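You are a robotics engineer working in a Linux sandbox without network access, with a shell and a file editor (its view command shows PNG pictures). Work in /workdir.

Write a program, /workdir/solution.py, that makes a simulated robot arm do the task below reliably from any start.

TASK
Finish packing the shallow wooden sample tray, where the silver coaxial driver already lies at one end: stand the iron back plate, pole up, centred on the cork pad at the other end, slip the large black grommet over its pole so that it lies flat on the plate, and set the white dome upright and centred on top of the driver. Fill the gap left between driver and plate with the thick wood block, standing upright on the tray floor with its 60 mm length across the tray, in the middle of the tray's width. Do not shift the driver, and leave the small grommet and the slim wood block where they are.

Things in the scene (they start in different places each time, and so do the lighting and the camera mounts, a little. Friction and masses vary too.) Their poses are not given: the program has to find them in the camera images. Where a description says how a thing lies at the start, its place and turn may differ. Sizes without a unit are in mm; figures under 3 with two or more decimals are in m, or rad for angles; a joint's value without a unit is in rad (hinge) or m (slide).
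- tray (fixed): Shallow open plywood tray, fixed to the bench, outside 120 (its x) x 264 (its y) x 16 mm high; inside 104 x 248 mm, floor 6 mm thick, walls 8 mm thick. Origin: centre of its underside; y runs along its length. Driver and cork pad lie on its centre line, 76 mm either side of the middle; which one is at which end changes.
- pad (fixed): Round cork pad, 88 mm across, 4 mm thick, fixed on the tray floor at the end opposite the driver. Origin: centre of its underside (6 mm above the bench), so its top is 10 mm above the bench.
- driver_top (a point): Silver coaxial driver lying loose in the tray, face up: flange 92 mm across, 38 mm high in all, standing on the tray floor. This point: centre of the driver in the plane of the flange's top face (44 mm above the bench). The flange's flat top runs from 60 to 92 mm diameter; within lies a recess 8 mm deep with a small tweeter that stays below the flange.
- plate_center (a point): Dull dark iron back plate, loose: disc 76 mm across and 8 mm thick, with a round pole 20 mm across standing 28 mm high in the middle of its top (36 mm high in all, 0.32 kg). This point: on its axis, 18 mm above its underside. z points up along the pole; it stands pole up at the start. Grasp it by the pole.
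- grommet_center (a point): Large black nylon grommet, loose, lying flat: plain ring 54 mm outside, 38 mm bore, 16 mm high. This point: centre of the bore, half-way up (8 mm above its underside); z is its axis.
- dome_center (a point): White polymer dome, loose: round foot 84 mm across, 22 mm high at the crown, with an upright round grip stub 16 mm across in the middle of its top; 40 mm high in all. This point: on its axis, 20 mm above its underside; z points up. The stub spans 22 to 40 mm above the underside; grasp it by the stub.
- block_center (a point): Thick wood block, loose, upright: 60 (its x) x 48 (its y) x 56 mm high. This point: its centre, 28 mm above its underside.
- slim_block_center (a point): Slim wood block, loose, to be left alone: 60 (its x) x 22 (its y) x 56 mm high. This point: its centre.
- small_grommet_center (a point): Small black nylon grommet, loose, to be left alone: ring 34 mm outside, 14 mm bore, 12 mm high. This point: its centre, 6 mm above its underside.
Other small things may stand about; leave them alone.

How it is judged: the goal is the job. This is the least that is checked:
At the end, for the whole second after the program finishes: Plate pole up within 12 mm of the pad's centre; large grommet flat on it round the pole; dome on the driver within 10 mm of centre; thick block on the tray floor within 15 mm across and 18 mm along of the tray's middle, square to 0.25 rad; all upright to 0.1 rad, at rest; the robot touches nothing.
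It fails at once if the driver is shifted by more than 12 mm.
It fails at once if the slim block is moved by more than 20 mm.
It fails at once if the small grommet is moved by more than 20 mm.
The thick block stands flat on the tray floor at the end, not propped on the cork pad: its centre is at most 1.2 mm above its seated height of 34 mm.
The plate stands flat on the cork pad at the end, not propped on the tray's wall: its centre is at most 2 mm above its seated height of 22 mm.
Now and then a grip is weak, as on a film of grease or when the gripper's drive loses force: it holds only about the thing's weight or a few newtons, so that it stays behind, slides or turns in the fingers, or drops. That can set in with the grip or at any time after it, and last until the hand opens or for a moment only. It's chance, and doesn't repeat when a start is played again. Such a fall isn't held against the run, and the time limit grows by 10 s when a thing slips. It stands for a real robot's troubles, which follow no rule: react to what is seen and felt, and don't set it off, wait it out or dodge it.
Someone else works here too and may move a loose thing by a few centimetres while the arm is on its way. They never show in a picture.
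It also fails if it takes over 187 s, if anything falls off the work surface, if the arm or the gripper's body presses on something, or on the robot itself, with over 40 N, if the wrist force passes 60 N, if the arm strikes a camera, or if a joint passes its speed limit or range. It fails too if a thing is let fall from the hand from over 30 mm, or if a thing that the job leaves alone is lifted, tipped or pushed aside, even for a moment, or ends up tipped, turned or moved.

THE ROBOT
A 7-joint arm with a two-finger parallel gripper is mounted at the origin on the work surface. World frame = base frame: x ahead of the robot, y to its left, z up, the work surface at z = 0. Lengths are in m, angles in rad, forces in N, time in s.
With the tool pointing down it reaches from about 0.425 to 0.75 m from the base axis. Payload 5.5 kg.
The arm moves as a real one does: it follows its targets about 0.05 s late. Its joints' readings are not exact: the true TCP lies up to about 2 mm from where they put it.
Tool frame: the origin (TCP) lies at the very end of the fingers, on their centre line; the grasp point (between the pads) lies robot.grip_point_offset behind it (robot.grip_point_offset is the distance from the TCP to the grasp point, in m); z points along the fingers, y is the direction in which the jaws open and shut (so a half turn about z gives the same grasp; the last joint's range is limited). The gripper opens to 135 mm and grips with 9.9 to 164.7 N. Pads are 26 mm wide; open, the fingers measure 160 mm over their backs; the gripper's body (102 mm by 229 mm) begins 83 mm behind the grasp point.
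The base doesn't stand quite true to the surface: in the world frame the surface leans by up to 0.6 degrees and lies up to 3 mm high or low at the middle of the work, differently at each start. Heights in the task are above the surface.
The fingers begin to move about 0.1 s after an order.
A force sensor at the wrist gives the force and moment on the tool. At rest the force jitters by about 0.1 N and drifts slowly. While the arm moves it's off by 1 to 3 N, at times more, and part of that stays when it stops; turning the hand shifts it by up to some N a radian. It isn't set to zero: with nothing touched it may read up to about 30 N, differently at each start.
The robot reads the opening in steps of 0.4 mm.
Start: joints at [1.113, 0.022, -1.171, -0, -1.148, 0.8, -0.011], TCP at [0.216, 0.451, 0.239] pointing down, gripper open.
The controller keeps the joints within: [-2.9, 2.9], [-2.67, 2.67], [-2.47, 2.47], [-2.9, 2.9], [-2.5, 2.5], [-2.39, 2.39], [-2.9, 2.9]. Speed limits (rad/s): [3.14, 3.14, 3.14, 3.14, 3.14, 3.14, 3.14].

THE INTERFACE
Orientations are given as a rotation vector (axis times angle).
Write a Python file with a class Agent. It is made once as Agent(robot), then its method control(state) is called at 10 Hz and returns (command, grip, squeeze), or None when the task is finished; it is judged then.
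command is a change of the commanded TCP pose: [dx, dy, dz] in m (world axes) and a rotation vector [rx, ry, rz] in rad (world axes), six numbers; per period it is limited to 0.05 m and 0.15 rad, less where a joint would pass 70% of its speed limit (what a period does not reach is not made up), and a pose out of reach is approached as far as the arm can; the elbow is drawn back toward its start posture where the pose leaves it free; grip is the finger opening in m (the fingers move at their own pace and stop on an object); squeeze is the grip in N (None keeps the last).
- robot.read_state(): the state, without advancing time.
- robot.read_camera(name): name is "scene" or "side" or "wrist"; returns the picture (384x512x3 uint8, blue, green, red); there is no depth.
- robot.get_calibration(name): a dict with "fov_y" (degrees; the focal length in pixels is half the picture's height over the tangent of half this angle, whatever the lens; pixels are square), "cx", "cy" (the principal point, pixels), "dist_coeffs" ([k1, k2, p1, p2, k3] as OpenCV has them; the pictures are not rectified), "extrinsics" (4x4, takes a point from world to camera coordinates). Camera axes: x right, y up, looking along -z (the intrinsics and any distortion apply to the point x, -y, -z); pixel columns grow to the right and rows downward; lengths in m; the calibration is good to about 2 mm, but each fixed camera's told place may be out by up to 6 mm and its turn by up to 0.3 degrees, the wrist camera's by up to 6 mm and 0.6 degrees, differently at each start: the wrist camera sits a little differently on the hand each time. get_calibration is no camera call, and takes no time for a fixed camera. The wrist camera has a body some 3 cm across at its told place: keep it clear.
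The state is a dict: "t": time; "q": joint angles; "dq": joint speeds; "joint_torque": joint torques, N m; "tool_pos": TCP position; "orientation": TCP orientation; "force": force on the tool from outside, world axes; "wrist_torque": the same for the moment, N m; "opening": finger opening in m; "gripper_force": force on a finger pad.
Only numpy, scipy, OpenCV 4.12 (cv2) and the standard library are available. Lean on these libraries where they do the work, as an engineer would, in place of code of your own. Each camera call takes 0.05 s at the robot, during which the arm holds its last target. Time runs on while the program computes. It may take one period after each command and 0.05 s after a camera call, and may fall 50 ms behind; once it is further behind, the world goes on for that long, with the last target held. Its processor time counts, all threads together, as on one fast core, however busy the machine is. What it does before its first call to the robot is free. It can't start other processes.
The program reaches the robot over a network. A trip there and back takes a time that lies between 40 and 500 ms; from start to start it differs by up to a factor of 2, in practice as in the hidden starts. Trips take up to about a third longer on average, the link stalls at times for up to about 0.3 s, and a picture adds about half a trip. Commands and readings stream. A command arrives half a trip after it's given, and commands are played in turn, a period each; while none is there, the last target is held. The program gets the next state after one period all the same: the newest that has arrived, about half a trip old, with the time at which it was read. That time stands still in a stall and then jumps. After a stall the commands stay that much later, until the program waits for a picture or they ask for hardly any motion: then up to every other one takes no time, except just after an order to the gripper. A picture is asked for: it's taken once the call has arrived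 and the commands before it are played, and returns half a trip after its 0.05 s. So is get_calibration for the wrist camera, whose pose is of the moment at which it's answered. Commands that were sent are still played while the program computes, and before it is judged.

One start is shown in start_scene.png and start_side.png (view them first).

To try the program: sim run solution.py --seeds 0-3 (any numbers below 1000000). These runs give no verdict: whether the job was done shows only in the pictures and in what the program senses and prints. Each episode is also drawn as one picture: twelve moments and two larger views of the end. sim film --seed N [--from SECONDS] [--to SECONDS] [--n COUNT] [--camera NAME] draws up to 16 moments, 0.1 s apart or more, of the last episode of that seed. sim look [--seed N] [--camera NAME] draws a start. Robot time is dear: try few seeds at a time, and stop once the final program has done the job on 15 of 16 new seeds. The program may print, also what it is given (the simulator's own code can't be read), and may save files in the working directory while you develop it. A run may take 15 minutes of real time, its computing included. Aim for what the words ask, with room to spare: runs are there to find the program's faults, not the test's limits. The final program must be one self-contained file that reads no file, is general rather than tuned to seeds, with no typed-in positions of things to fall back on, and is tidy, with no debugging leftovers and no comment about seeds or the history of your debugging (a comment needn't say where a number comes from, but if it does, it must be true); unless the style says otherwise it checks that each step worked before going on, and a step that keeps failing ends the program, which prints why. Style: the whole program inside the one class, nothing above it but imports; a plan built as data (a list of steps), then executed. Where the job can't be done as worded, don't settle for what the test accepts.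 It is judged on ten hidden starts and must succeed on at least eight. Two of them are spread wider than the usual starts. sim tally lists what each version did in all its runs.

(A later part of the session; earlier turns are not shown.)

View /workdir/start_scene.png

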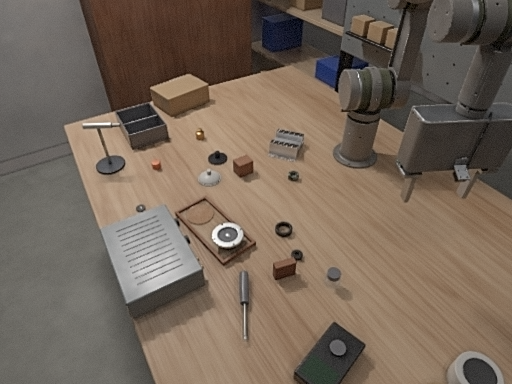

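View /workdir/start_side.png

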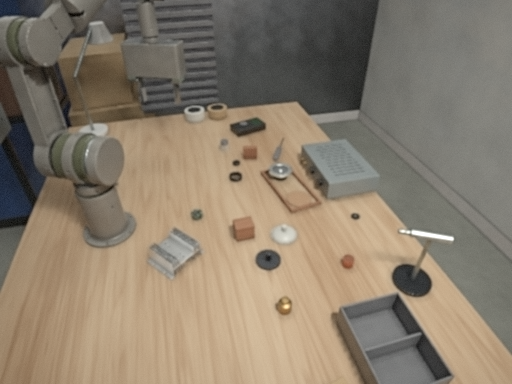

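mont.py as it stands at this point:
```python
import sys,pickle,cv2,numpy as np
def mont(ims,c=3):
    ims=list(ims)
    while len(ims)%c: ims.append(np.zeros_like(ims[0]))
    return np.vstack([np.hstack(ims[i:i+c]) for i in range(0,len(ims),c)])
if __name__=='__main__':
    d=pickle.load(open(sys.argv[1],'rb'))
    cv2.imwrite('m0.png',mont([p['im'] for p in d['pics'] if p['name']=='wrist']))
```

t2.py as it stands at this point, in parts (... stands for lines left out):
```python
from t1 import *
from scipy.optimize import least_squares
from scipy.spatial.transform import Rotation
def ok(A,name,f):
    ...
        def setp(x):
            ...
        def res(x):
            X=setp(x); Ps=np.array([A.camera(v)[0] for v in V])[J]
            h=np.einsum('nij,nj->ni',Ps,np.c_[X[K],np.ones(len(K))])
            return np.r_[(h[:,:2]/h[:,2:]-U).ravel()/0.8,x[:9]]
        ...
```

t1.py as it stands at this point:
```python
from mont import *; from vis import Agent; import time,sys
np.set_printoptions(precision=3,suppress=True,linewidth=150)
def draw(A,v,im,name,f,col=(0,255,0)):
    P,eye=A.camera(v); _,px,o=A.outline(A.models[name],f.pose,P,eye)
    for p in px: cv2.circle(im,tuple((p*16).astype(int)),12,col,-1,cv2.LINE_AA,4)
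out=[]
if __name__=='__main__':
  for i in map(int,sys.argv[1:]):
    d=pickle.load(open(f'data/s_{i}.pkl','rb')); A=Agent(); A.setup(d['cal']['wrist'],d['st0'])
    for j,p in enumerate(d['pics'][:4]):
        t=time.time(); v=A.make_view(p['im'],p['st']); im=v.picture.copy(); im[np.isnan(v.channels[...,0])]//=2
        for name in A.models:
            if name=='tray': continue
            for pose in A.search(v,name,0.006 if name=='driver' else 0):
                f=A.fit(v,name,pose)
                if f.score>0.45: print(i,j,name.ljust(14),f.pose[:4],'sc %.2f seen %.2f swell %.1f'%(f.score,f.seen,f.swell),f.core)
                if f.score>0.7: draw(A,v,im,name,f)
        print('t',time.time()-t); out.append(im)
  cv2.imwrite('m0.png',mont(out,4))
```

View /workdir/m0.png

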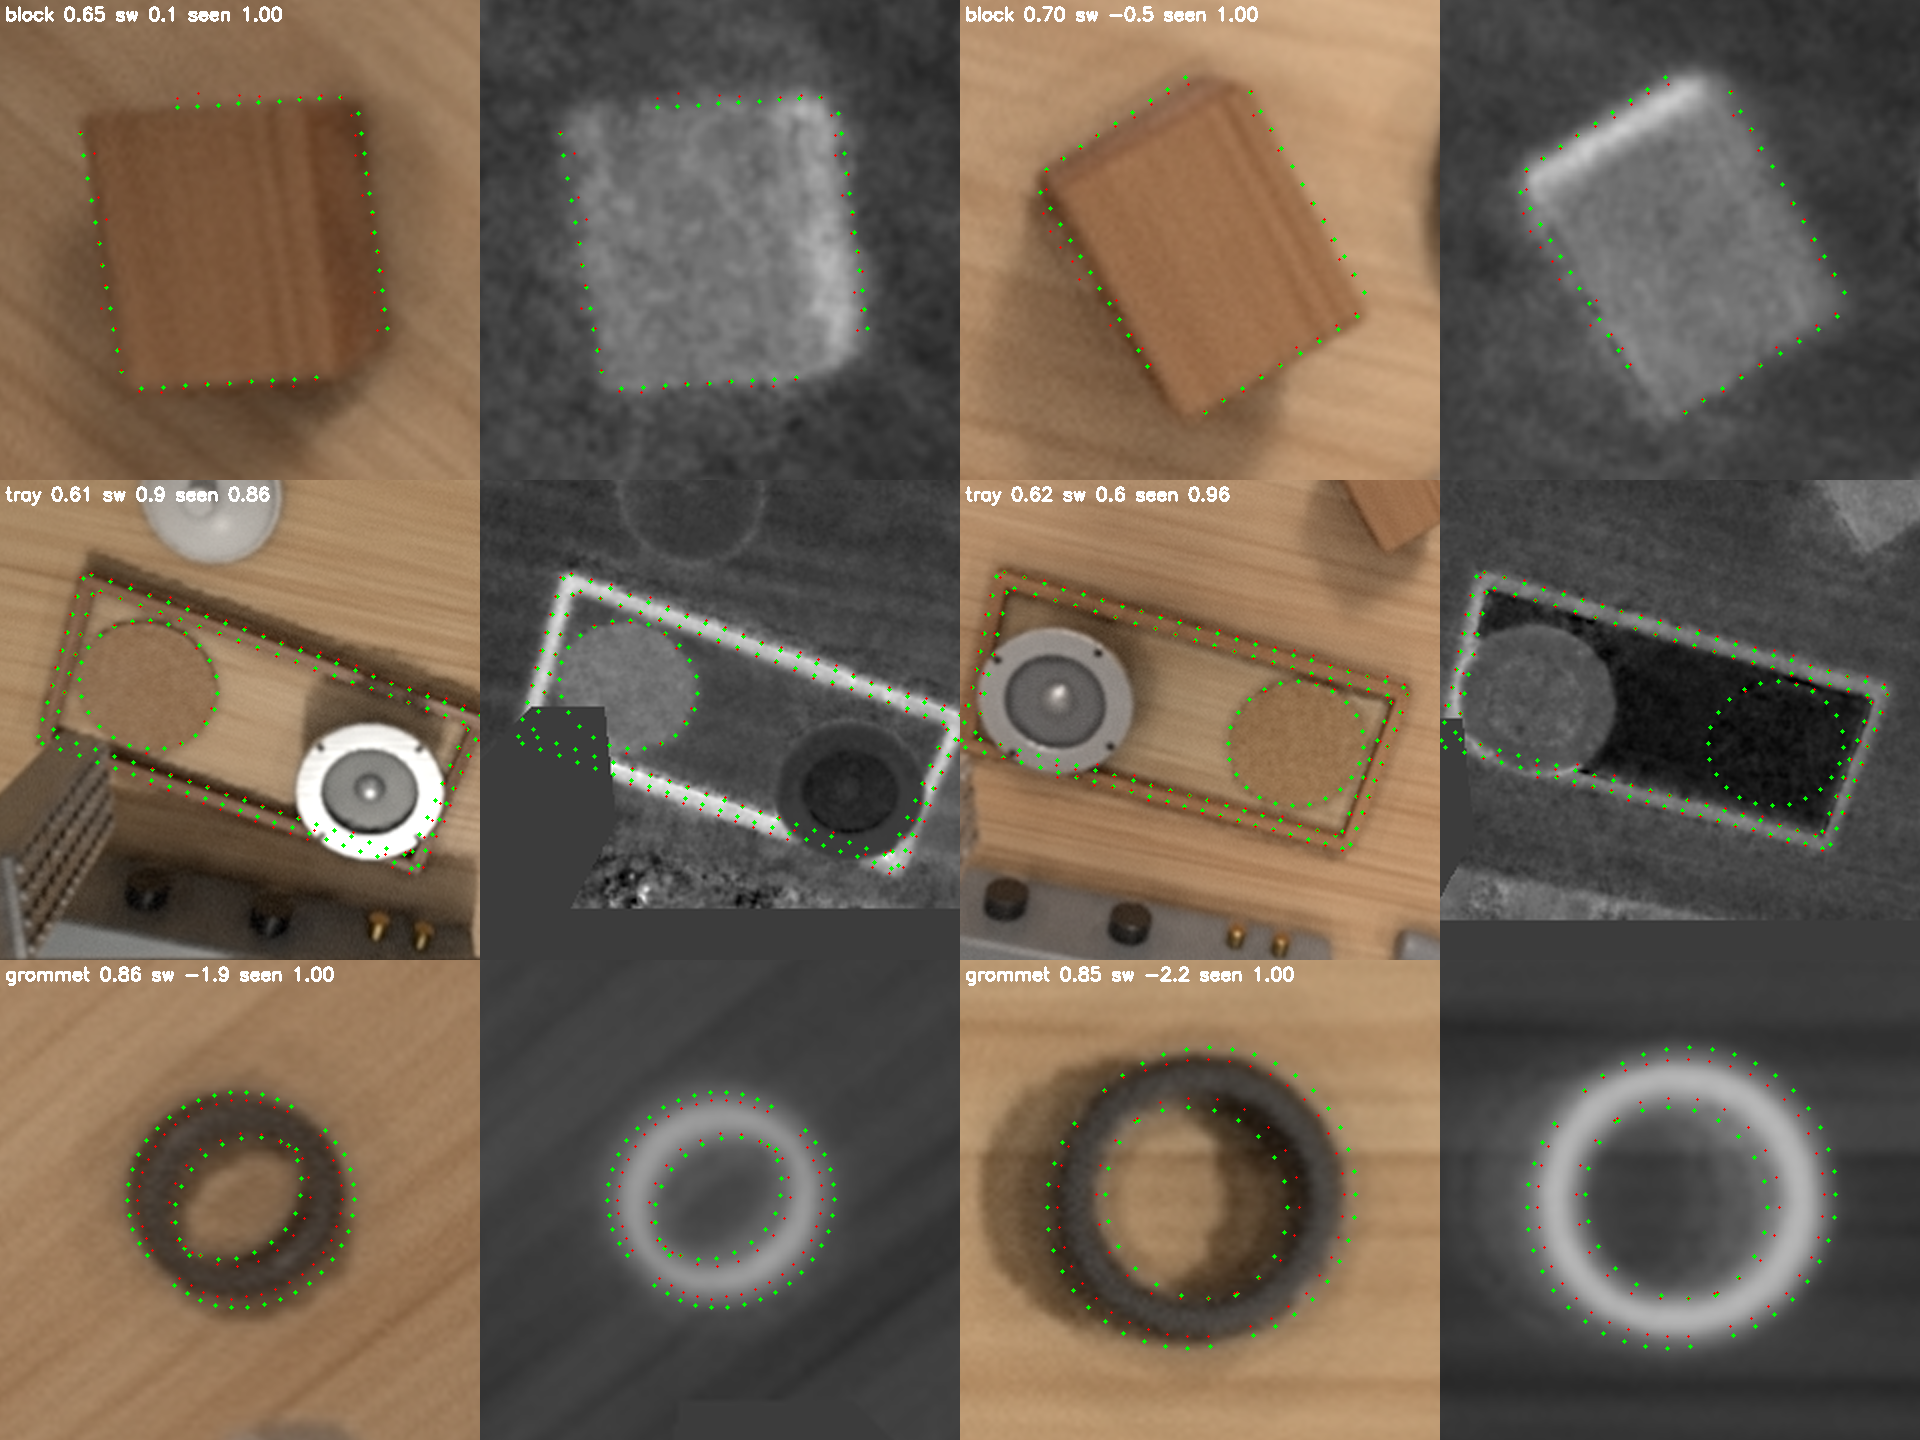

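```bash
cd /workdir; cat > solution.py <<'E'
from collections import Counter
from types import SimpleNamespace

import cv2
import numpy as np
from scipy.optimize import least_squares
from scipy.spatial.transform import Rotation


class Agent:
    """Packs the sample tray: back plate, large grommet, thick block and dome.

    Things are found by fitting their outlines to wrist camera pictures. The same
    sightings calibrate the camera mount and the lean of the bench. A pose is
    (x, y, z, yaw, pitch, roll) of a thing's underside in the bench frame. Steps are
    generators that yield one command per control period.
    """

    class StepFailed(Exception):
        """A step did not work; `part` is the part to start again with, if not the step's own."""

        def __init__(self, why, part=None):
            super().__init__(why)
            self.part = part

    PERIOD = 0.1
    MAX_FAILURES = 4
    WIDE_OPEN = 0.135
    FINGER_THICKNESS, FINGER_WIDTH = 0.0125, 0.026
    REACH = (0.425, 0.76)
    MAX_WRIST_TURN = 2.5
    LOOK_HEIGHT = 0.14
    CARRY_CLEARANCE = 0.085
    TRAY_FLOOR, PAD_TOP, TRAY_RIM, PAD_OFFSET = 0.006, 0.010, 0.016, 0.076
    GREY, RED, LIGHT = range(3)

    # Grips: jaw turn from the part's y axis, width held, fingertip height above the underside.
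    PARTS = {
        "plate": dict(grips=[(0.0, 0.020, 0.014)], margin=0.011, squeeze=18.0, tolerance=0.005),
        "grommet": dict(grips=[(0.0, 0.054, 0.0055)], margin=0.008, squeeze=14.0, tolerance=0.006),
        "block": dict(grips=[(np.pi / 2, 0.060, 0.031), (0.0, 0.048, 0.044)], margin=0.008, squeeze=16.0, tolerance=0.005),
        "dome": dict(grips=[(0.0, 0.016, 0.026)], margin=0.011, squeeze=14.0, tolerance=0.005),
    }

    def __init__(self, robot):
        self.models = self.build_models()
        self.robot = robot
        self.state = robot.read_state()
        self.set_up_camera(robot.get_calibration("wrist"))
        self.command = self.tool_frame(self.state)
        self.grip, self.squeeze = self.WIDE_OPEN, 15.0
        self.poses, self.seen_in = {}, {}
        self.sightings, self.move_count = [], Counter()
        self.packed, self.held, self.grasp = set(), None, None
        self.runner = self.execute(self.build_plan())

    def control(self, state):
        self.state = state
        return next(self.runner, None)

    # ------------------------------------------------------------------ plan

    def build_plan(self):
        plan = [(self.survey, "tray"), (self.study_tray, "tray")]
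        for part in self.PARTS:
            plan += [(action, part) for action in (self.locate, self.pick_up, self.carry, self.set_down, self.verify)]
        return plan + [(self.inspect, "job")]

    def execute(self, plan):
        failures, index = Counter(), 0
        while index < len(plan):
            action, part = plan[index]
            try:
                if part not in self.packed:
                    yield from action(part)
                index += 1
            except self.StepFailed as failure:
                part = failure.part or part
                failures[part] += 1
                print(f"{self.state['t']:.1f} s: {action.__name__} ({part}) failed: {failure}")
                yield from self.back_off()
                if failures[part] > self.MAX_FAILURES:
                    print(f"Giving up: {part} failed {failures[part]} times, last because {failure}.")
                    return
                self.packed.discard(part)
                index = [p for _, p in plan].index(part)
        print(f"Tray packed and checked after {self.state['t']:.1f} s.")

    # ------------------------------------------------------------------ steps

    def survey(self, _):
        """Sweep the bench and find the tray, the driver and the parts."""
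        views = yield from self.sweep()
        for name in ("driver", *self.PARTS):
            found = [fit for view in views for fit in self.find(view, name, [self.TRAY_FLOOR if name == "driver" else 0.0])]
            if not found:
                raise self.StepFailed(f"the {name} is not in sight")
            self.note(name, max(found, key=self.merit))
        driver = self.poses["driver"]
        trays = [[driver[0] - self.PAD_OFFSET * np.sin(yaw), driver[1] + self.PAD_OFFSET * np.cos(yaw), 0, yaw, 0, 0]
                 for yaw in np.arange(0, 2 * np.pi, 0.03)]
        found = [self.fit(view, "tray", pose) for view in views for pose in self.best_poses(view, "tray", np.array(trays), 1)]
        found = [fit for fit in found if fit.good]
        if not found:
            raise self.StepFailed("no tray is seen round the driver")
        self.note("tray", max(found, key=self.merit))
        self.sightings = []
        for view in views:
            self.track(view, list(self.poses))
        self.calibrate()

    def study_tray(self, _):
        """See the tray from three sides, with the hand tilted, which reveals how the camera is mounted."""
        centre = self.poses["tray"][:3]
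        for turn, tilt in ((-1.4, -0.25), (0.0, 0.3), (1.4, -0.25)):
            yaw = self.azimuth(centre) + turn
            yield from self.move(centre + [0, 0, 0.2] + 0.2 * tilt * self.heading(yaw), yaw, tilt)
            view = yield from self.look()
            if not {"tray", "driver"} & self.track(view, list(self.poses)):
                raise self.StepFailed("the tray is not where the survey put it")
            self.calibrate()

    def locate(self, part):
        """Look at the part from above, searching for it if it has gone, and choose a grasp."""
        self.grip = self.WIDE_OPEN
        for attempt in range(3):
            self.choose_grasp(part)
            view = yield from self.look_down_on(self.poses[part], self.grasp.yaw)
            found = self.find(view, part, self.levels(part), self.poses[part])
            if not found and attempt == 0:
                views = yield from self.sweep()
                found = [fit for view in views for fit in self.find(view, part, self.levels(part))]
            if not found:
                break
            best = max(found, key=self.merit)
            shift = self.distance(best.pose, self.poses[part])
            self.note(part, best)
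            if shift < 0.03:
                self.track(view, ["tray", "driver", part])
                self.calibrate()
                if self.misplacement(part) is None:
                    self.packed.add(part)
                self.choose_grasp(part)
                return
        raise self.StepFailed(f"the {part} cannot be found standing upright")

    def pick_up(self, part):
        grasp, model = self.grasp, self.models[part]
        self.grip = grasp.width + 2 * self.PARTS[part]["margin"]
        yield from self.move(self.above(self.poses[part], self.LOOK_HEIGHT), grasp.yaw)
        yield from self.wait_for_fingers()
        yield from self.move(self.above(self.poses[part], model.height + 0.012), grasp.yaw, speed=0.15)
        view = yield from self.look()
        fit = self.fit(view, part, self.poses[part])
        if not fit.good or self.distance(fit.pose, self.poses[part]) > 0.006:
            raise self.StepFailed(f"the {part} has moved")
        self.note(part, fit)

        yield from self.move(self.above(fit.pose, grasp.height), grasp.yaw, speed=0.05, guard=10.0)
        self.grip, self.squeeze = max(grasp.width - 0.015, 0.0), self.PARTS[part]["squeeze"]
        yield from self.wait_for_fingers()
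        if abs(self.state["opening"] - grasp.width) > 0.003:
            raise self.StepFailed(f"the fingers closed to {self.state['opening'] * 1000:.0f} mm")
        view = yield from self.look()
        fit = self.fit(view, part, fit.pose)
        hand = self.hand_pose(view.tool)
        if not fit.good or self.distance(fit.pose, hand) > 0.006:
            raise self.StepFailed(f"the {part} sits off centre between the fingers")
        self.poses[part] = fit.pose
        self.move_count[part] += 1
        self.held = SimpleNamespace(part=part, source=hand, height=hand[2] - fit.pose[2],
                                    seen=np.linalg.inv(self.pose_frame(hand)) @ self.pose_frame(fit.pose))
        yield from self.move([*hand[:2], self.carry_height()], grasp.yaw, speed=0.15)

    def carry(self, part):
        """Bring the part over its place and see that it still sits in the hand as it was gripped."""
        position, yaw = self.hand_at_goal(part)
        yield from self.move([*position[:2], self.carry_height()], yaw, speed=0.25)
        view = yield from self.look()
        expected = self.held_pose(view.tool)
        fit = self.fit(view, part, expected)
        if not fit.good or self.distance(fit.pose, expected) > 0.0025:
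            raise self.StepFailed(f"the {part} has slipped in the fingers")

    def set_down(self, part):
        position, yaw = self.hand_at_goal(part)
        yield from self.lower(position, yaw, 0.004)
        yield from self.release()

    def verify(self, part):
        self.grip = self.WIDE_OPEN
        view = yield from self.look_down_on(self.poses[part], self.hand_pose(self.command)[3])
        self.check_packed(view, part)
        self.packed.add(part)

    def inspect(self, _):
        """Last look at the whole tray."""
        centre, yaw = self.poses["tray"], self.hand_pose(self.command)[3]
        yaw = self.nearest_yaw(centre[3], np.pi, centre, yaw)
        yield from self.move(self.above(centre, 0.17), yaw)
        view = yield from self.look()
        for part in self.PARTS:
            self.check_packed(view, part)

    def back_off(self):
        """After a failure: put back what is still held, free the fingers and rise."""
        try:
            if self.held:
                source = self.held.source
                yield from self.rise(self.carry_height())
                yield from self.move([*source[:2], self.carry_height()], source[3], speed=0.2)
                yield from self.lower(source[:3], source[3], 0.02)
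        except self.StepFailed as failure:
            print(f"{self.state['t']:.1f} s: while putting it back: {failure}")
        yield from self.release()

    # ------------------------------------------------------------------ goals and grasps

    def goal(self, part):
        tray, driver = self.poses["tray"], self.poses["driver"]
        along = self.heading(tray[3] + np.pi / 2)
        if part == "plate":
            position = tray[:3] + self.PAD_OFFSET * along + [0, 0, self.PAD_TOP]
        elif part == "grommet":
            position = self.poses["plate"][:3] + [0, 0, 0.008]
        elif part == "dome":
            position = driver[:3] + [0, 0, self.models["driver"].height]
        else:
            flange_edge, pad_edge = (driver[:3] - tray[:3]) @ along + 0.046, self.PAD_OFFSET - 0.044
            position = tray[:3] + (flange_edge + pad_edge) / 2 * along + [0, 0, self.TRAY_FLOOR]
        return np.r_[position, tray[3], 0, 0]

    def misplacement(self, part):
        """What is wrong with where the part lies, or None."""
        pose, goal = self.poses[part], self.goal(part)
        if np.linalg.norm(pose[:3] - goal[:3]) > self.PARTS[part]["tolerance"]:
            return f"the {part} is {np.linalg.norm(pose[:3] - goal[:3]) * 1000:.0f} mm from its place"
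        if self.models[part].symmetry and abs(self.wrap(pose[3] - goal[3], np.pi)) > 0.08:
            return f"the {part} is not square to the tray"
        return None

    def check_packed(self, view, part):
        fit = self.fit(view, part, self.goal(part))
        if not fit.good:
            raise self.StepFailed(f"the {part} is not seen in its place", part)
        self.note(part, fit)
        if self.misplacement(part):
            raise self.StepFailed(self.misplacement(part), part)

    def levels(self, part):
        """Heights at which the part may be lying."""
        return [0.0] if not self.move_count[part] else [0.0, self.goal(part)[2]]

    def choose_grasp(self, part):
        """Pick the grip and hand yaw that leave the fingers room and need little turning."""
        pose, now = self.poses[part], self.hand_pose(self.command)
        neutral = self.azimuth(pose) + now[3] - self.azimuth(now)
        options = []
        for rank, (turn, width, height) in enumerate(self.PARTS[part]["grips"]):
            if self.models[part].symmetry:
                yaws = [self.nearest_yaw(pose[3] + turn, np.pi, pose, neutral)]
            else:
                yaws = [np.clip(now[3], *self.azimuth(pose) + np.array([-1.6, 1.6])), *self.azimuth(pose) + np.linspace(-1.6, 1.6, 17)]
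            room = self.finger_room(part, width, height, yaws)
            for yaw, free in zip(yaws, room):
                cost = -min(free, 0.015) + 0.01 * rank + 0.0005 * abs(yaw - neutral) + 0.001 * abs(yaw - self.azimuth(pose))
                options.append(SimpleNamespace(cost=cost, yaw=yaw, turn=turn, width=width, height=height, room=free))
        self.grasp = min(options, key=lambda option: option.cost)

    def finger_room(self, part, width, height, yaws):
        """For each hand yaw, the gap between the opened fingers and anything else that stands near the part."""
        pose, model, view = self.poses[part], self.models[part], self.seen_in[part]
        inner = width / 2 + self.PARTS[part]["margin"]
        if inner + self.FINGER_THICKNESS < model.xy[:, 1].max():
            return np.full(len(yaws), np.inf)
        cell, size = 0.002, 120
        to_cells = lambda points: np.round((points[..., :2] - pose[:2]) / cell + size / 2).astype(np.int32)
        P, _ = self.camera(view)
        channels = np.nan_to_num(cv2.blur(view.channels, (3, 3)))
        things = ((channels[..., self.GREY] > 0.45) | (np.abs(channels[..., self.RED]) > 0.4)).astype(np.uint8)
        own = cv2.convexHull(self.project(P, self.corners(part, 0.004)).astype(np.int32))
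        things = cv2.morphologyEx(cv2.fillConvexPoly(things, own, 0), cv2.MORPH_OPEN, np.ones((3, 3), np.uint8))
        origin = pose[:2] - cell * size / 2
        cells_to_pixels = P @ np.array([[cell, 0, origin[0]], [0, cell, origin[1]], [0, 0, 0], [0, 0, 1]])
        taken = cv2.warpPerspective(things, cells_to_pixels, (size, size), flags=cv2.INTER_NEAREST | cv2.WARP_INVERSE_MAP)
        tips = pose[2] + height
        if tips > self.TRAY_RIM + 0.004:
            cv2.fillConvexPoly(taken, cv2.convexHull(to_cells(self.corners("tray", 0.012))), 0)
        for name in self.poses.keys() - {part, "tray"}:
            if self.poses[name][2] + self.models[name].height > tips - 0.004:
                cv2.fillConvexPoly(taken, cv2.convexHull(to_cells(self.corners(name, 0.0))), 1)
        gaps = cv2.distanceTransform(1 - taken, cv2.DIST_L2, 5) * cell
        fingers = np.array([[x, side * (inner + y), 0] for side in (-1, 1) for y in np.linspace(0, self.FINGER_THICKNESS, 3)
                            for x in np.linspace(-0.5, 0.5, 5) * self.FINGER_WIDTH])
        cells = np.array([to_cells(pose[:3] + Rotation.from_euler("z", yaw).apply(fingers)) for yaw in yaws])
        return gaps[cells[..., 1], cells[..., 0]].min(axis=1)

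    def corners(self, name, margin):
        """Points whose hull holds the thing, grown sideways by a margin."""
        model = self.models[name]
        xy = model.xy + margin * model.normal[:, :2]
        points = np.vstack([np.c_[xy, np.full(len(xy), z)] for z in (0, model.top.max())])
        return self.apply(self.pose_frame(self.poses[name]), points)

    def hand_at_goal(self, part):
        """Hand position and yaw that put the held part in its place."""
        goal, now = self.goal(part), self.hand_pose(self.command)
        yaw = self.azimuth(goal) + now[3] - self.azimuth(now)
        if self.models[part].symmetry:
            yaw = self.nearest_yaw(goal[3] + self.grasp.turn, np.pi, goal, yaw)
        # The jaws centre the part between them; only its offset along the pads remains.
        return goal[:3] - self.held.seen[0, 3] * self.heading(yaw) + [0, 0, self.held.height], yaw

    def held_pose(self, tool):
        T = self.pose_frame(self.hand_pose(tool)) @ self.held.seen
        return np.r_[T[:3, 3], Rotation.from_matrix(T[:3, :3]).as_euler("ZYX")]

    def carry_height(self):
        return self.CARRY_CLEARANCE + self.held.height

    def nearest_yaw(self, yaw, period, place, wanted):
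        """The yaw equivalent to `yaw` that the wrist can reach at `place` and is closest to `wanted`."""
        ahead = self.azimuth(place)
        choices = ahead + self.wrap(yaw - ahead, period) + period * np.array([-1, 0, 1])
        return min(choices[np.abs(choices - ahead) < self.MAX_WRIST_TURN], key=lambda choice: abs(choice - wanted))

    # ------------------------------------------------------------------ motion

    def tick(self, target=None):
        """Spend one period heading for a tool frame (None: hold still), watching that a held part stays held."""
        target = self.command if target is None else target
        turn = Rotation.from_matrix(target[:3, :3] @ self.command[:3, :3].T).as_rotvec()
        change = np.r_[target[:3, 3] - self.command[:3, 3], turn]
        self.command = target
        yield change, self.grip, self.squeeze
        if self.held and self.state["opening"] < self.grasp.width - 0.004:
            part = self.held.part
            self.poses[part][:2] = self.held_pose(self.tool_frame(self.state))[:2]
            self.held = None
            raise self.StepFailed(f"the {part} has left the fingers")

    def pause(self, periods):
        for _ in range(periods):
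            yield from self.tick()

    def move(self, position, yaw, tilt=0.0, speed=0.45, guard=None):
        """Move smoothly, round the base; with a guard, fail when the hand meets that many newtons from below."""
        start = self.hand_pose(self.command)
        ends = np.array([[np.hypot(*p[:2]), self.azimuth(p), p[2], *p[3:5]] for p in (start, [*position, yaw, tilt])])
        ends[1, 0] = np.clip(ends[1, 0], *self.REACH)
        change = ends[1] - ends[0]
        length = np.linalg.norm(change[:3] * [1, ends[:, 0].mean(), 1])
        seconds = max(1.5 * length / speed, 1.5 * np.linalg.norm(change[3:]) / 1.4, np.sqrt(6 * length / 1.0))
        free_force = self.state["force"][2]
        for u in np.linspace(0, 1, int(seconds / self.PERIOD) + 2)[1:]:
            radius, azimuth, z, yaw, tilt = ends[0] + change * u * u * (3 - 2 * u)
            yield from self.tick(self.tool_for(radius * self.heading(azimuth) + [0, 0, z], yaw, tilt))
            if guard and self.state["force"][2] - free_force > guard:
                raise self.StepFailed("the hand met something on its way down")

    def rise(self, height):
        hand = self.hand_pose(self.command)
        if hand[2] < height - 0.001:
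            yield from self.move([*hand[:2], height], hand[3], speed=0.2)

    def settle(self):
        """Wait until the readings show the arm at rest; if it fell short of the command, go on from where it is."""
        resting_since = None
        while True:
            still = np.abs(self.state["dq"]).max() < 0.02
            error = np.linalg.inv(self.command) @ self.tool_frame(self.state)
            if still and np.linalg.norm(error[:3, 3]) < 0.002 and Rotation.from_matrix(error[:3, :3]).magnitude() < 0.01:
                return
            resting_since = (resting_since or self.state["t"]) if still else None
            if still and self.state["t"] - resting_since > 1.5:
                self.command = self.tool_frame(self.state)
                return
            yield from self.tick()

    def wait_for_fingers(self):
        """Wait until the fingers have reached their opening or stopped on something."""
        start = last = self.state
        while abs(self.state["opening"] - self.grip) > 0.001:
            yield from self.tick()
            if abs(self.state["opening"] - last["opening"]) > 0.0005:
                last = self.state
            if self.state["t"] - last["t"] > (1.8 if last is start else 0.25):
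                return

    def lower(self, position, yaw, doubt):
        """Bring the held part down, creeping through the last `doubt` metres until it is felt to touch."""
        yield from self.move(position + [0, 0, doubt], yaw, speed=0.08, guard=10.0)
        yield from self.pause(2)
        yield from self.settle()
        free_force = self.state["force"][2]
        for height in np.arange(doubt, -0.002, -0.0003):
            yield from self.tick(self.tool_for(position + [0, 0, height], yaw))
            if self.state["force"][2] - free_force > 4.0:
                break
        yield from self.settle()

    def release(self):
        """Open the fingers just clear of what they hold and rise."""
        if self.held:
            self.poses[self.held.part] = self.held_pose(self.command)
            self.held = None
        if self.grasp:
            self.grip = max(self.grip, self.grasp.width + 0.014)
            yield from self.wait_for_fingers()
        yield from self.rise(self.LOOK_HEIGHT)

    def look(self):
        yield from self.pause(2)
        picture = self.robot.read_camera("wrist")
        self.state = self.robot.read_state()
        yield from self.settle()
        return self.make_view(picture, self.state)

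    def look_down_on(self, pose, yaw):
        yield from self.move([*pose[:2], self.LOOK_HEIGHT], yaw)
        yield from self.wait_for_fingers()
        return (yield from self.look())

    def sweep(self):
        views = []
        side = np.sign(self.azimuth(self.hand_pose(self.command))) or 1.0
        for azimuth in side * np.linspace(0.8, -0.8, 5):
            yield from self.move(0.47 * self.heading(azimuth) + [0, 0, 0.35], azimuth)
            views.append((yield from self.look()))
        return views

    # ------------------------------------------------------------------ geometry

    @staticmethod
    def frame(position, rotation):
        T = np.eye(4)
        T[:3, :3], T[:3, 3] = rotation.as_matrix(), position
        return T

    @staticmethod
    def apply(T, points):
        return points @ T[:3, :3].T + T[:3, 3]

    @staticmethod
    def project(P, points):
        h = points @ P[:, :3].T + P[:, 3]
        return h[..., :2] / h[..., 2:]

    @staticmethod
    def azimuth(position):
        return np.arctan2(position[1], position[0])

    @staticmethod
    def heading(yaw):
        return np.array([np.cos(yaw), np.sin(yaw), 0.0])

    @staticmethod
    def wrap(angle, period):
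        return (angle + period / 2) % period - period / 2

    @staticmethod
    def distance(a, b):
        return np.linalg.norm(a[:2] - b[:2])

    @staticmethod
    def above(pose, height):
        return pose[:3] + [0, 0, height]

    def pose_frame(self, pose):
        return self.frame(pose[:3], Rotation.from_euler("ZYX", pose[3:]))

    def tool_frame(self, state):
        return self.frame(state["tool_pos"], Rotation.from_rotvec(state["orientation"]))

    def tool_for(self, position, yaw, tilt=0.0):
        """World tool frame of a hand pointing down at the bench; at yaw 0 the camera is on the base's side."""
        return self.bench @ self.frame(position, Rotation.from_euler("ZY", [yaw, np.pi + tilt]))

    def hand_pose(self, tool):
        """Inverse of tool_for, as a pose whose yaw lies within half a turn of the hand's azimuth."""
        T = np.linalg.inv(self.bench) @ tool @ np.diag([-1, 1, -1, 1])
        yaw, tilt, roll = Rotation.from_matrix(T[:3, :3]).as_euler("ZYX")
        ahead = self.azimuth(T[:3, 3])
        return np.r_[T[:3, 3], ahead + self.wrap(yaw - ahead, 2 * np.pi), tilt, roll]

    # ------------------------------------------------------------------ vision

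    def build_models(self):
        """Outlines of the things, from their sizes in mm.

        A contour is (outline, foot height, top height, channel that falls across it outwards). Where its wall
        faces the camera the edge is expected at the foot. The core is a ring (radius, height) on the top surface.
        """

        def circle(radius, count=40, y=0.0):
            angles = np.arange(count) * 2 * np.pi / count
            normals = np.c_[np.cos(angles), np.sin(angles)]
            return normals * radius + [0, y], normals

        def rectangle(x, y, step):
            sides = [(np.multiply(normal, depth / 2) + np.abs(normal[::-1]) * s, normal)
                     for normal, depth, length in (((1, 0), x, y), ((-1, 0), x, y), ((0, 1), y, x), ((0, -1), y, x))
                     for s in np.linspace(-1, 1, int(length / step)) * (length / 2 - 4)]
            return np.array(sides, float).transpose(1, 0, 2)

        def hole(outline):
            return outline[0], -outline[1]

        def model(height, contours, core, min_score, light=(-np.inf, np.inf), symmetry=None, marks=(0,)):
            rows = np.vstack([np.c_[xy, normals, np.tile(rest, (len(xy), 1))] for (xy, normals), *rest in contours])
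            return SimpleNamespace(
                height=height / 1000, xy=rows[:, :2] / 1000, normal=np.c_[rows[:, 2:4], np.zeros(len(rows))],
                foot=rows[:, 4] / 1000, top=rows[:, 5] / 1000, channel=rows[:, 6].astype(int),
                core=np.c_[circle(core[0], 8)[0], np.full(8, core[1])] / 1000, min_score=min_score, light=light,
                symmetry=symmetry, marks=np.array([[0, y, rows[0, 5]] for y in marks]) / 1000)

        G, R, L = self.GREY, self.RED, self.LIGHT
        return {
            "plate": model(36, [(circle(38), 8, 8, G)], (31, 8), 0.6, light=(-np.inf, 0.0)),
            "grommet": model(16, [(circle(27), 16, 16, G), (hole(circle(19, 32)), 16, 16, G)], (23, 16), 0.6, light=(-np.inf, 0.0)),
            "dome": model(40, [(circle(42), 0, 3, G)], (28, 12), 0.6, light=(-0.6, np.inf)),
            "driver": model(38, [(circle(46), 38, 38, G), (hole(circle(30, 32)), 38, 38, L)], (38, 38), 0.7),
            "block": model(56, [(rectangle(60, 48, 4), 0, 56, R)], (16, 56), 0.55, symmetry=np.pi),
            "tray": model(16, [(rectangle(120, 264, 12), 16, 16, R), (hole(rectangle(104, 248, 12)), 16, 16, R),
                               (circle(44, 24, 76), 10, 10, R)], (0, 0), 0.45, symmetry=2 * np.pi, marks=(-80, 80)),
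        }

    def set_up_camera(self, calibration):
        focal = 192 / np.tan(np.radians(calibration["fov_y"]) / 2)
        self.K = np.array([[focal, 0, calibration["cx"]], [0, focal, calibration["cy"]], [0, 0, 1]])
        self.rectify = cv2.initUndistortRectifyMap(self.K, np.asarray(calibration["dist_coeffs"], float), None, self.K,
                                                   (512, 384), cv2.CV_32FC1)
        camera = np.linalg.inv(calibration["extrinsics"]) @ np.diag([1, -1, -1, 1])
        self.mount = self.told_mount = np.linalg.inv(self.tool_frame(self.state)) @ camera
        self.bench = np.eye(4)

    def make_view(self, picture, state):
        """Three channels that read 0 on the bench: greyness, redness (both blind to shadows) and lightness."""
        picture = cv2.remap(picture, *self.rectify, cv2.INTER_LINEAR, borderMode=cv2.BORDER_REPLICATE)
        blue, green, red = cv2.split(cv2.GaussianBlur(picture.astype(np.float32), (0, 0), 0.8) + 4)
        warm, yellow, colour = np.log(red / green), np.log(green / blue), (red - blue) / np.sqrt(green)
        warm0, yellow0, colour0, green0 = (np.median(c[:230:3, ::3]) for c in (warm, yellow, colour, green))
        channels = np.dstack([1 - colour / colour0, (warm - yellow * warm0 / yellow0) / 0.1, np.log(green / green0) / 0.4])
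        hidden = np.zeros(green.shape, np.uint8)
        hidden[320:] = 1  # the gripper's body
        P = self.K @ np.linalg.inv(self.mount)[:3]
        for side in (-1, 1):
            across = side * (state["opening"] / 2 + np.array([-0.002, self.FINGER_THICKNESS + 0.003]))
            finger = np.array(np.meshgrid([-0.015, 0.015], across, [0.002, -0.095])).reshape(3, -1).T
            cv2.fillConvexPoly(hidden, cv2.convexHull(self.project(P, finger).astype(np.int32)), 1)
        channels[hidden > 0] = np.nan
        return SimpleNamespace(channels=channels.astype(np.float32), tool=self.tool_frame(state))

    def camera(self, view):
        """Projection matrix and position of the camera in the bench frame."""
        T = np.linalg.inv(self.bench) @ view.tool @ self.mount
        return self.K @ np.linalg.inv(T)[:3], T[:3, 3]

    @staticmethod
    def sample(view, pixels):
        """Channels at any array of pixel positions; NaN where the bench is not in view."""
        flat = pixels.reshape(-1, 2).astype(np.float32)
        grid = np.resize(flat, (len(flat) // 1024 + 1, 1024, 2))
        values = cv2.remap(view.channels, grid, None, cv2.INTER_LINEAR, borderValue=(np.nan,) * 3)
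        return values.reshape(-1, 3)[:len(flat)].reshape(*pixels.shape[:-1], 3)

    def edge_strength(self, model, inside, outside):
        """Fall of each contour point's own channel, helped by any change of lightness."""
        fall = inside - outside
        gain = np.choose(model.channel, [0.2, 0.35, 0.0])
        return fall[..., np.arange(len(model.xy)), model.channel] + gain * np.abs(fall[..., self.LIGHT])

    def find(self, view, name, levels, near=None):
        """Good fits of a thing standing at one of the levels, anywhere in the view or near a pose."""
        model = self.models[name]
        P, eye = self.camera(view)
        centre, radius = (eye, 0.45) if near is None else (near, 0.12)
        axis = np.arange(-radius, radius, 0.004)
        yaws = np.arange(0, model.symmetry, np.pi / 12) if model.symmetry else [0.0]
        fits = []
        for level in levels:
            spots = np.array(np.meshgrid(centre[0] + axis, centre[1] + axis, [level])).reshape(3, -1).T
            for point in model.core[::2]:
                core = self.sample(view, self.project(P, spots + point))
                spots = spots[core[:, model.channel[0]] + 0.2 * np.abs(core[:, self.LIGHT]) > 0.3]
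            poses = np.array([[*spot, yaw, 0, 0] for yaw in yaws for spot in spots])
            fits += [self.fit(view, name, pose) for pose in self.best_poses(view, name, poses, 4)]
        return [fit for fit in fits if fit.good]

    def best_poses(self, view, name, poses, count):
        """The few distinct poses whose outline has the most contrast."""
        if not len(poses):
            return []
        model = self.models[name]
        P, eye = self.camera(view)
        turn = Rotation.from_euler("z", poses[:, 3]).as_matrix().transpose(0, 2, 1)
        normals = model.normal @ turn
        points = np.c_[model.xy, model.top] @ turn + poses[:, None, :3]
        points[..., 2] -= (((eye - points) * normals).sum(-1) > 0) * (model.top - model.foot)
        inside, outside = (self.sample(view, self.project(P, points + step * normals)) for step in (-0.004, 0.004))
        contrast = np.nan_to_num(np.clip(self.edge_strength(model, inside, outside), -0.2, 0.6), nan=0.1).mean(axis=1)
        best = []
        while len(best) < count and contrast.max() > 0.15:
            best.append(poses[contrast.argmax()])
            contrast[np.linalg.norm(poses[:, :2] - best[-1][:2], axis=1) < 0.025] = 0
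        return best

    def outline(self, model, pose, P, eye):
        """The outline seen from `eye`: its points on the thing, their pixels and outward directions."""
        T = self.pose_frame(pose)
        facing = ((self.apply(np.linalg.inv(T), eye)[:2] - model.xy) * model.normal[:, :2]).sum(axis=1) > 0
        points = np.c_[model.xy, np.where(facing, model.foot, model.top)]
        pixels = self.project(P, self.apply(T, points))
        along = self.project(P, self.apply(T, points + 0.001 * np.cross([0, 0, 1], model.normal))) - pixels
        return points, pixels, np.c_[-along[:, 1], along[:, 0]] / np.linalg.norm(along, axis=1)[:, None]

    def fit(self, view, name, pose, reaches=(8, 4, 3)):
        """Pull a thing's outline onto the edges within reach (pixels) of it; blur may swell or shrink the outline."""
        model = self.models[name]
        P, eye = self.camera(view)
        spread = np.array([0.02, 0.02, 0, 0.3 if model.symmetry else 0, 0, 0])
        free = np.diag(spread)[spread > 0]
        x = np.zeros(len(free) + 1)
        for reach in reaches:
            points, pixels, outward = self.outline(model, pose + x[:-1] @ free, P, eye)
            offsets = np.arange(-reach - 1.5, reach + 1.6, 0.5)[:, None]
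            profile = self.sample(view, pixels + offsets[..., None] * outward)
            strength, offsets = self.edge_strength(model, profile[:-6], profile[6:]), offsets[3:-3]
            seen = np.isfinite(strength).all(axis=0)
            strength = np.nan_to_num(strength)
            used = seen & (strength.max(axis=0) > 0.1)
            if used.sum() < 12:
                return SimpleNamespace(good=False)
            peak = np.maximum(strength - 0.75 * strength.max(axis=0), 0) * (np.abs(offsets - offsets[strength.argmax(axis=0), 0]) < 2)
            edges = pixels + ((offsets * peak).sum(axis=0) / (peak.sum(axis=0) + 1e-9))[:, None] * outward

            def misfit(x):
                now = self.project(P, self.apply(self.pose_frame(pose + x[:-1] @ free), points))
                return np.r_[((edges - now) * outward).sum(axis=1)[used] - x[-1], 0.5 * x[:-1], x[-1]]

            solved = least_squares(misfit, x, loss="cauchy", f_scale=reach / 4, max_nfev=8, xtol=1e-3, ftol=1e-3)
            x = solved.x
        pose, swell = pose + x[:-1] @ free, x[-1]
        score = np.exp(-0.5 * (solved.fun[:used.sum()] / 1.2) ** 2).sum() / seen.sum()
        core = self.sample(view, self.project(P, self.apply(self.pose_frame(pose), model.core)))[:, self.LIGHT]
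        light = np.nanmedian(core) if np.isfinite(core).any() else np.nan
        good = score > model.min_score and seen.mean() > 0.4 and -2.5 < swell < 2.0 and model.light[0] < light < model.light[1]
        return SimpleNamespace(good=good, pose=pose, view=view, score=score, seen=seen.mean(), swell=swell, light=light)

    @staticmethod
    def merit(fit):
        return fit.score * np.sqrt(fit.seen) - 0.05 * abs(fit.swell)

    def note(self, name, fit):
        """Take a fit as the thing's pose; a thing that has moved becomes a new landmark."""
        if name in self.poses and self.distance(fit.pose, self.poses[name]) > 0.008:
            self.move_count[name] += 1
        self.poses[name], self.seen_in[name] = fit.pose, fit.view

    def track(self, view, names):
        """Record, for the calibration, where the view shows these things; returns those it shows well."""
        shown = set()
        for name in names:
            fit = self.fit(view, name, self.poses[name], reaches=(12, 6, 4, 3))
            if fit.good and fit.seen > 0.7:
                marks = self.apply(self.pose_frame(fit.pose), self.models[name].marks)
                for index, (mark, pixel) in enumerate(zip(marks, self.project(self.camera(view)[0], marks))):
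                    self.sightings.append(((name, self.move_count[name], index), mark, view.tool, pixel))
                shown.add(name)
        return shown

    def calibrate(self):
        """Bundle adjustment of the camera mount, the bench plane and the landmarks over all sightings."""
        keys, marks, tools, pixels = zip(*self.sightings)
        landmarks = dict(zip(keys, marks))
        which = [list(landmarks).index(key) for key in keys]
        start, from_world = np.array(list(landmarks.values())), np.linalg.inv(tools)
        doubt = np.array([0.0035] * 3 + [0.006] * 3 + [0.0025, 0.006, 0.006])
        middle = self.poses["tray"][:3]

        def unpack(x):
            c = x[:9] * doubt
            lean = Rotation.from_rotvec([c[7], c[8], 0])
            mount = self.told_mount @ self.frame(c[:3], Rotation.from_rotvec(c[3:6]))
            bench = self.frame(middle - lean.apply(middle) + [0, 0, c[6]], lean)
            return mount, bench, start + 0.01 * np.pad(x[9:].reshape(-1, 2), ((0, 0), (0, 1)))

        def misfit(x):
            mount, bench, points = unpack(x)
            h = np.einsum("nij,nj->ni", self.K @ np.linalg.inv(mount)[:3] @ from_world @ bench, np.c_[points[which], np.ones(len(which))])
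            return np.r_[(h[:, :2] / h[:, 2:] - pixels).ravel() / 0.7, x[:9]]

        solved = least_squares(misfit, np.zeros(9 + 2 * len(start)), loss="soft_l1", f_scale=1.5, ftol=1e-4, max_nfev=30)
        self.mount, self.bench, points = unpack(solved.x)
        for name, pose in self.poses.items():
            own = [point for key, point in zip(landmarks, points) if key[:2] == (name, self.move_count[name])]
            if own:
                pose[:2] = np.mean(own, axis=0)[:2]
            if len(own) == 2:
                pose[3] = self.azimuth(own[1] - own[0]) - np.pi / 2
E
cat > hooks.py <<'E'

import pickle as _pk, time as _tm
_Base = Agent
class Agent(_Base):
    def __init__(s, robot):
        np.set_printoptions(precision=1, suppress=True, linewidth=170)
        s.D = dict(views=[], log=[], fits=[]); s.step = ''
        s.uid = int(abs(robot.get_calibration('scene')['extrinsics'][0][3]) * 1e6)
        super().__init__(robot); print('id', s.uid)
    def set_up_camera(s, c):
        s.D['cal'] = c; s.D['st0'] = s.state; super().set_up_camera(c)
    def build_plan(s):
        def wrap(a):
            def f(p):
                s.step = a.__name__ + ' ' + p
                if a.__name__ in ('locate', 'inspect'): print('%.1f' % s.state['t'], s.step)
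                yield from a(p)
                if a.__name__ == 'study_tray':
                    d = np.linalg.inv(s.told_mount) @ s.mount
                    print(' mount', d[:3, 3] * 1e3, Rotation.from_matrix(d[:3, :3]).as_rotvec() * 1e3, 'lean', Rotation.from_matrix(s.bench[:3, :3]).as_rotvec() * 1e3, 'n', len(s.sightings))
                if a.__name__ == 'pick_up': print('   grasp w %.0f room %.0f relyaw %.2f inhand' % (s.grasp.width * 1e3, s.grasp.room * 1e3, s.grasp.yaw - s.azimuth(s.poses[p])), s.held.seen[:3, 3] * 1e3, 'open %.1f F %.1f' % (s.state['opening'] * 1e3, s.state['gripper_force']))
                if a.__name__ in ('verify', 'inspect'):
                    for q in ([p] if p != 'job' else s.PARTS): print('   %s err' % q, (s.poses[q] - s.goal(q))[:3] * 1e3, '%.3f' % s.wrap((s.poses[q] - s.goal(q))[3], np.pi))
            f.__name__ = a.__name__
            return f
        return [(wrap(a), p) for a, p in super().build_plan()]
    def make_view(s, pic, st):
        v = super().make_view(pic, st); v.i = len(s.D['views'])
        s.D['views'].append(dict(im=pic, st=st, step=s.step, mount=s.mount, bench=s.bench, poses={k: p.copy() for k, p in s.poses.items()}))
        return v
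    def fit(s, v, name, pose, *a, **k):
        f = super().fit(v, name, pose, *a, **k)
        s.D['fits'].append(dict(i=v.i, name=name, start=np.array(pose), mount=s.mount, bench=s.bench, step=s.step, **{k: (x.copy() if k == 'pose' else x) for k, x in vars(f).items() if k != 'view'}))
        return f
    def lower(s, position, yaw, doubt):
        n = len(s.D['log'])
        yield from super().lower(position, yaw, doubt)
        s._low = (n, position)
    def release(s):
        low = getattr(s, '_low', None); s._low = None
        yield from super().release()
        if low:
            L = [l[0] for l in s.D['log'][low[0]:]]
            z = np.array([s.hand_pose(s.tool_frame(l))[2] - low[1][2] for l in L]); F = np.array([l['force'][2] for l in L])
            k = np.argmax(z < 0.0052); F = F - F[k + 2]; hit = np.nonzero((F > 3) & (z < 0.005))[0]
            print('   touch z %s lowest %.1f Fmax %.1f' % ('%.1f' % (z[hit[0]] * 1e3) if len(hit) else None, z.min() * 1e3, F[z < 0.005].max() if (z < 0.005).any() else -1))
    def control(s, st):
        s.D['log'].append((st, s.step, s.command[:3, 3].copy(), s.grip))
        try:
            r = super().control(st)
        except Exception:
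            import traceback; print(traceback.format_exc()); r = None
        if r is None: _pk.dump(s.D, open('data/r%d.pkl' % s.uid, 'wb'))
        return r
E
cat > go.sh <<'E'
#!/bin/bash
cd /workdir; cat solution.py hooks.py > dev.py; sim run dev.py --seeds $1 > last.log 2>&1
awk '/^seed [0-9]+: /{s=$2; sub(":","",s)} /^ +id /{system("mv data/r"$2".pkl data/run"s".pkl")}' last.log; grep -v -E "^ +id |drawn|printed:" last.log; cat last.log >> all.log
E
chmod +x go.sh
cat > off.py <<'E'
from mont import *; import importlib, solution, time
from solution import Agent
np.set_printoptions(precision=3,suppress=True,linewidth=170)
class Rb:
    def __init__(s,st,cal): s.st,s.cal=st,cal
    def read_state(s): return s.st
    def get_calibration(s,n): return s.cal
def mk(d): return Agent(Rb(d['st0'],d['cal'].get('wrist',d['cal'])))
def drain(g):
    for _ in g: pass
if __name__=='__main__':
  for zero in (1,0):
   for i in range(2,9):
    d=pickle.load(open(f'data/s_{i}.pkl','rb')); A=mk(d)
    V=[A.make_view(p['im'],p['st']) for p in d['pics']]
    for v in V: v.channels[...,1]*=(1 if zero else 0.25)
    def sw():
        return V[:4]
        yield
    A.sweep=sw; t=time.time()
    try: drain(A.survey(0))
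    except Exception as e: print(i,e); continue
    print(i,round(time.time()-t,2),{k:p[[0,1,3]].round(3).tolist() if k in('tray','block') else p[:2].round(2).tolist() for k,p in A.poses.items()},len(A.sightings))
    for n in A.poses: print('    ',n,[(round(float(f.score),2),round(float(f.swell),1),f.pose[:2].round(2).tolist()) for v in V[:4] for f in (A.find(v,n,[0.006*(n=='driver')]) if n!='tray' else [A.fit(v,n,A.poses[n])]) if f.good]) if n in ('block','tray') or zero else 0
E
OMP_NUM_THREADS=1 python3 off.py
```

```text
2 0.57 {'driver': [0.5, -0.2], 'plate': [0.62, 0.29], 'grommet': [0.47, 0.09], 'block': [0.499, -0.384, 0.169], 'dome': [0.33, -0.27], 'tray': [0.518, -0.13, -0.2]} 13
     driver [(0.92, 0.1, [0.5, -0.2]), (0.93, 0.1, [0.5, -0.2])]
     plate [(0.96, -0.3, [0.62, 0.29])]
     grommet [(0.73, 0.7, [0.47, 0.09]), (0.85, -0.2, [0.47, 0.09]), (0.95, -0.5, [0.47, 0.09])]
     block [(0.67, -2.4, [0.61, 0.28]), (0.57, 1.0, [0.44, 0.21]), (0.92, -0.3, [0.5, -0.38]), (0.92, -0.4, [0.5, -0.38]), (0.58, -0.2, [0.48, -0.39])]
     dome [(0.99, -0.2, [0.33, -0.27]), (0.99, 0.2, [0.33, -0.27])]
     tray [(0.84, 0.2, [0.52, -0.13]), (0.85, 0.5, [0.52, -0.13]), (0.88, 0.1, [0.52, -0.13])]
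3 0.62 {'driver': [0.62, 0.1], 'plate': [0.51, -0.38], 'grommet': [0.48, 0.41], 'block': [0.495, -0.055, 0.687], 'dome': [0.44, 0.27], 'tray': [0.626, 0.023, -3.095]} 14
     driver [(0.94, 0.1, [0.62, 0.1]), (0.95, 0.3, [0.62, 0.1])]
     plate [(0.96, -0.1, [0.51, -0.38]), (0.97, -0.4, [0.51, -0.38])]
     grommet [(0.84, -0.6, [0.48, 0.41]), (0.84, -0.0, [0.48, 0.41])]
     block [(0.95, -0.8, [0.49, -0.06]), (0.91, -1.0, [0.49, -0.06]), (0.66, -1.9, [0.62, 0.1]), (0.71, -2.4, [0.5, -0.37]), (0.6, -1.4, [0.46, -0.1])]
     dome [(0.99, 0.2, [0.44, 0.26]), (0.98, 0.1, [0.44, 0.27])]
     tray [(0.81, 0.4, [0.63, 0.02]), (0.8, 0.4, [0.63, 0.02])]
4 0.55 {'driver': [0.61, 0.14], 'plate': [0.4, 0.22], 'grommet': [0.54, -0.24], 'block': [0.429, 0.031, 1.111], 'dome': [0.47, -0.13], 'tray': [0.594, 0.068, -3.342]} 14
     driver [(0.94, -0.0, [0.61, 0.14])]
     plate [(0.99, -0.7, [0.4, 0.22]), (0.99, -0.5, [0.4, 0.22]), (0.62, 1.8, [0.61, 0.14]), (0.77, 0.2, [0.61, 0.16])]
     grommet [(0.79, 0.5, [0.54, -0.24]), (0.71, 1.2, [0.54, -0.24])]
     block [(0.7, 1.7, [0.59, 0.18]), (0.61, -2.4, [0.62, 0.18]), (0.6, -0.7, [0.58, 0.14]), (0.89, -1.5, [0.43, 0.03]), (0.56, -1.0, [0.62, 0.14]), (0.59, -0.5, [0.61, 0.17]), (0.89, -0.7, [0.43, 0.03]), (0.61, 0.9, [0.62, 0.14])]
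     dome [(0.98, 0.1, [0.48, -0.13]), (1.0, 0.3, [0.47, -0.13]), (0.99, 0.2, [0.48, -0.13])]
     tray [(0.86, 0.5, [0.59, 0.07]), (0.84, 0.3, [0.59, 0.07])]
5 0.59 {'driver': [0.56, 0.07], 'plate': [0.39, -0.16], 'grommet': [0.55, 0.41], 'block': [0.419, -0.045, 0.516], 'dome': [0.6, -0.31], 'tray': [0.553, 0.002, -3.245]} 12
     driver [(0.93, -0.1, [0.56, 0.07]), (0.92, 0.1, [0.56, 0.07])]
     plate [(0.98, -1.0, [0.39, -0.16]), (0.95, -0.7, [0.39, -0.16])]
     grommet [(0.75, 0.1, [0.55, 0.41]), (0.87, -0.1, [0.55, 0.41])]
     block [(0.86, -0.4, [0.42, -0.05]), (0.92, -0.9, [0.42, -0.04]), (0.66, -0.7, [0.43, 0.07]), (0.56, -1.6, [0.56, -0.11]), (0.65, -0.6, [0.51, -0.11])]
     dome [(0.99, -0.1, [0.6, -0.31])]
     tray [(0.66, 0.4, [0.55, 0.0]), (0.72, 0.3, [0.55, 0.0])]
6 0.52 {'driver': [0.61, 0.03], 'plate': [0.4, -0.15], 'grommet': [0.4, 0.27], 'block': [0.437, 0.193, 0.78], 'dome': [0.5, 0.31], 'tray': [0.613, 0.11, -0.053]} 12
     driver [(0.95, 0.2, [0.61, 0.03]), (0.94, 0.0, [0.61, 0.03])]
     plate [(0.97, -0.2, [0.4, -0.15]), (0.97, -0.3, [0.4, -0.15])]
     grommet [(0.84, -0.1, [0.4, 0.28]), (0.86, -0.1, [0.4, 0.27])]
     block [(0.86, -0.1, [0.44, 0.19]), (0.81, -0.8, [0.44, 0.19])]
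     dome [(0.99, 0.3, [0.5, 0.31]), (0.99, 0.2, [0.5, 0.31])]
     tray [(0.66, 0.3, [0.61, 0.11]), (0.72, -0.0, [0.61, 0.11])]
7 0.69 {'driver': [0.65, 0.15], 'plate': [0.45, -0.12], 'grommet': [0.62, 0.3], 'block': [0.402, 0.132, 0.493], 'dome': [0.5, 0.02], 'tray': [0.637, 0.074, -3.273]} 11
     driver [(0.91, 0.4, [0.65, 0.15])]
     plate [(0.97, -0.2, [0.45, -0.12]), (0.94, -0.3, [0.45, -0.12]), (0.98, -0.3, [0.45, -0.12])]
     grommet [(0.95, -0.1, [0.62, 0.3])]
     block [(0.87, -0.1, [0.4, 0.13]), (0.96, -0.5, [0.4, 0.13]), (0.57, -0.2, [0.63, -0.03]), (0.57, 1.1, [0.6, -0.03])]
     dome [(0.99, 0.5, [0.5, 0.01]), (0.99, 0.6, [0.5, 0.02])]
     tray [(0.72, 0.8, [0.64, 0.07]), (0.7, 0.7, [0.64, 0.07])]
8 0.56 {'driver': [0.52, 0.06], 'plate': [0.36, 0.25], 'grommet': [0.54, 0.3], 'block': [0.476, -0.237, 2.858], 'dome': [0.39, -0.17], 'tray': [0.527, -0.018, -2.998]} 14
     driver [(0.94, 0.1, [0.52, 0.06]), (0.92, 0.1, [0.52, 0.06])]
     plate [(0.98, -0.7, [0.36, 0.25]), (0.97, -0.5, [0.36, 0.25])]
     grommet [(0.78, 0.5, [0.54, 0.3]), (0.73, 1.2, [0.54, 0.3])]
     block [(0.55, -2.1, [0.35, 0.25]), (0.81, -0.4, [0.48, -0.24]), (0.87, -0.6, [0.48, -0.24]), (0.56, -1.8, [0.54, -0.29])]
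     dome [(0.99, 0.2, [0.38, -0.17]), (0.99, 0.3, [0.39, -0.17])]
     tray [(0.85, 0.4, [0.53, -0.02]), (0.82, 0.7, [0.53, -0.02])]
2 0.49 {'driver': [0.5, -0.2], 'plate': [0.62, 0.29], 'grommet': [0.47, 0.09], 'block': [0.5, -0.383, 0.156], 'dome': [0.33, -0.27], 'tray': [0.518, -0.13, -0.199]} 13
     block [(0.6, -2.3, [0.61, 0.28]), (0.86, -0.1, [0.5, -0.38]), (0.89, -0.1, [0.5, -0.38])]
     tray [(0.8, 1.4, [0.52, -0.13]), (0.8, 1.1, [0.52, -0.13]), (0.68, 1.4, [0.52, -0.13])]
3 0.57 {'driver': [0.62, 0.1], 'plate': [0.51, -0.38], 'grommet': [0.48, 0.41], 'block': [0.493, -0.055, 0.684], 'dome': [0.44, 0.27], 'tray': [0.624, 0.022, -3.095]} 14
     block [(0.94, -0.7, [0.49, -0.05]), (0.77, -0.3, [0.49, -0.05]), (0.61, -2.2, [0.5, -0.37])]
     tray [(0.67, 0.6, [0.63, 0.02]), (0.71, 0.1, [0.63, 0.02])]
4 0.5 {'driver': [0.61, 0.14], 'plate': [0.4, 0.22], 'grommet': [0.54, -0.24], 'block': [0.429, 0.03, 1.117], 'dome': [0.48, -0.13], 'tray': [0.594, 0.068, -3.34]} 14
     block [(0.6, -0.4, [0.63, 0.16]), (0.83, -0.6, [0.43, 0.03])]
     tray [(0.73, 0.5, [0.59, 0.07]), (0.74, 0.1, [0.59, 0.07])]
5 0.48 {'driver': [0.56, 0.07], 'plate': [0.39, -0.16], 'grommet': [0.55, 0.41], 'block': [0.421, -0.044, 0.505], 'dome': [0.6, -0.31], 'tray': [0.554, 0.001, -3.244]} 12
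     block [(0.75, -0.3, [0.42, -0.04]), (0.75, -2.2, [0.42, -0.04]), (0.56, -0.7, [0.43, 0.07])]
     tray [(0.63, 0.9, [0.55, -0.0]), (0.59, 0.6, [0.55, 0.0])]
6 0.43 {'driver': [0.61, 0.03], 'plate': [0.4, -0.15], 'grommet': [0.4, 0.27], 'block': [0.612, 0.035, 0.28], 'dome': [0.5, 0.31], 'tray': [0.613, 0.114, -0.05]} 11
     block []
     tray [(0.58, 0.4, [0.61, 0.11]), (0.67, 1.7, [0.61, 0.11])]
7 0.59 {'driver': [0.65, 0.15], 'plate': [0.45, -0.12], 'grommet': [0.62, 0.3], 'block': [0.403, 0.131, 0.496], 'dome': [0.5, 0.02], 'tray': [0.633, 0.069, -3.273]} 11
     block [(0.93, 0.4, [0.4, 0.13]), (0.89, -0.6, [0.4, 0.13]), (0.64, -0.0, [0.73, 0.13])]
     tray [(0.64, -2.4, [0.63, 0.07])]
8 0.51 {'driver': [0.52, 0.06], 'plate': [0.37, 0.25], 'grommet': [0.54, 0.3], 'block': [0.476, -0.237, 2.86], 'dome': [0.39, -0.17], 'tray': [0.527, -0.018, -2.997]} 14
     block [(0.81, 0.3, [0.48, -0.24]), (0.77, 0.0, [0.48, -0.24])]
     tray [(0.74, 0.4, [0.53, -0.02]), (0.72, 0.8, [0.53, -0.02])]
```

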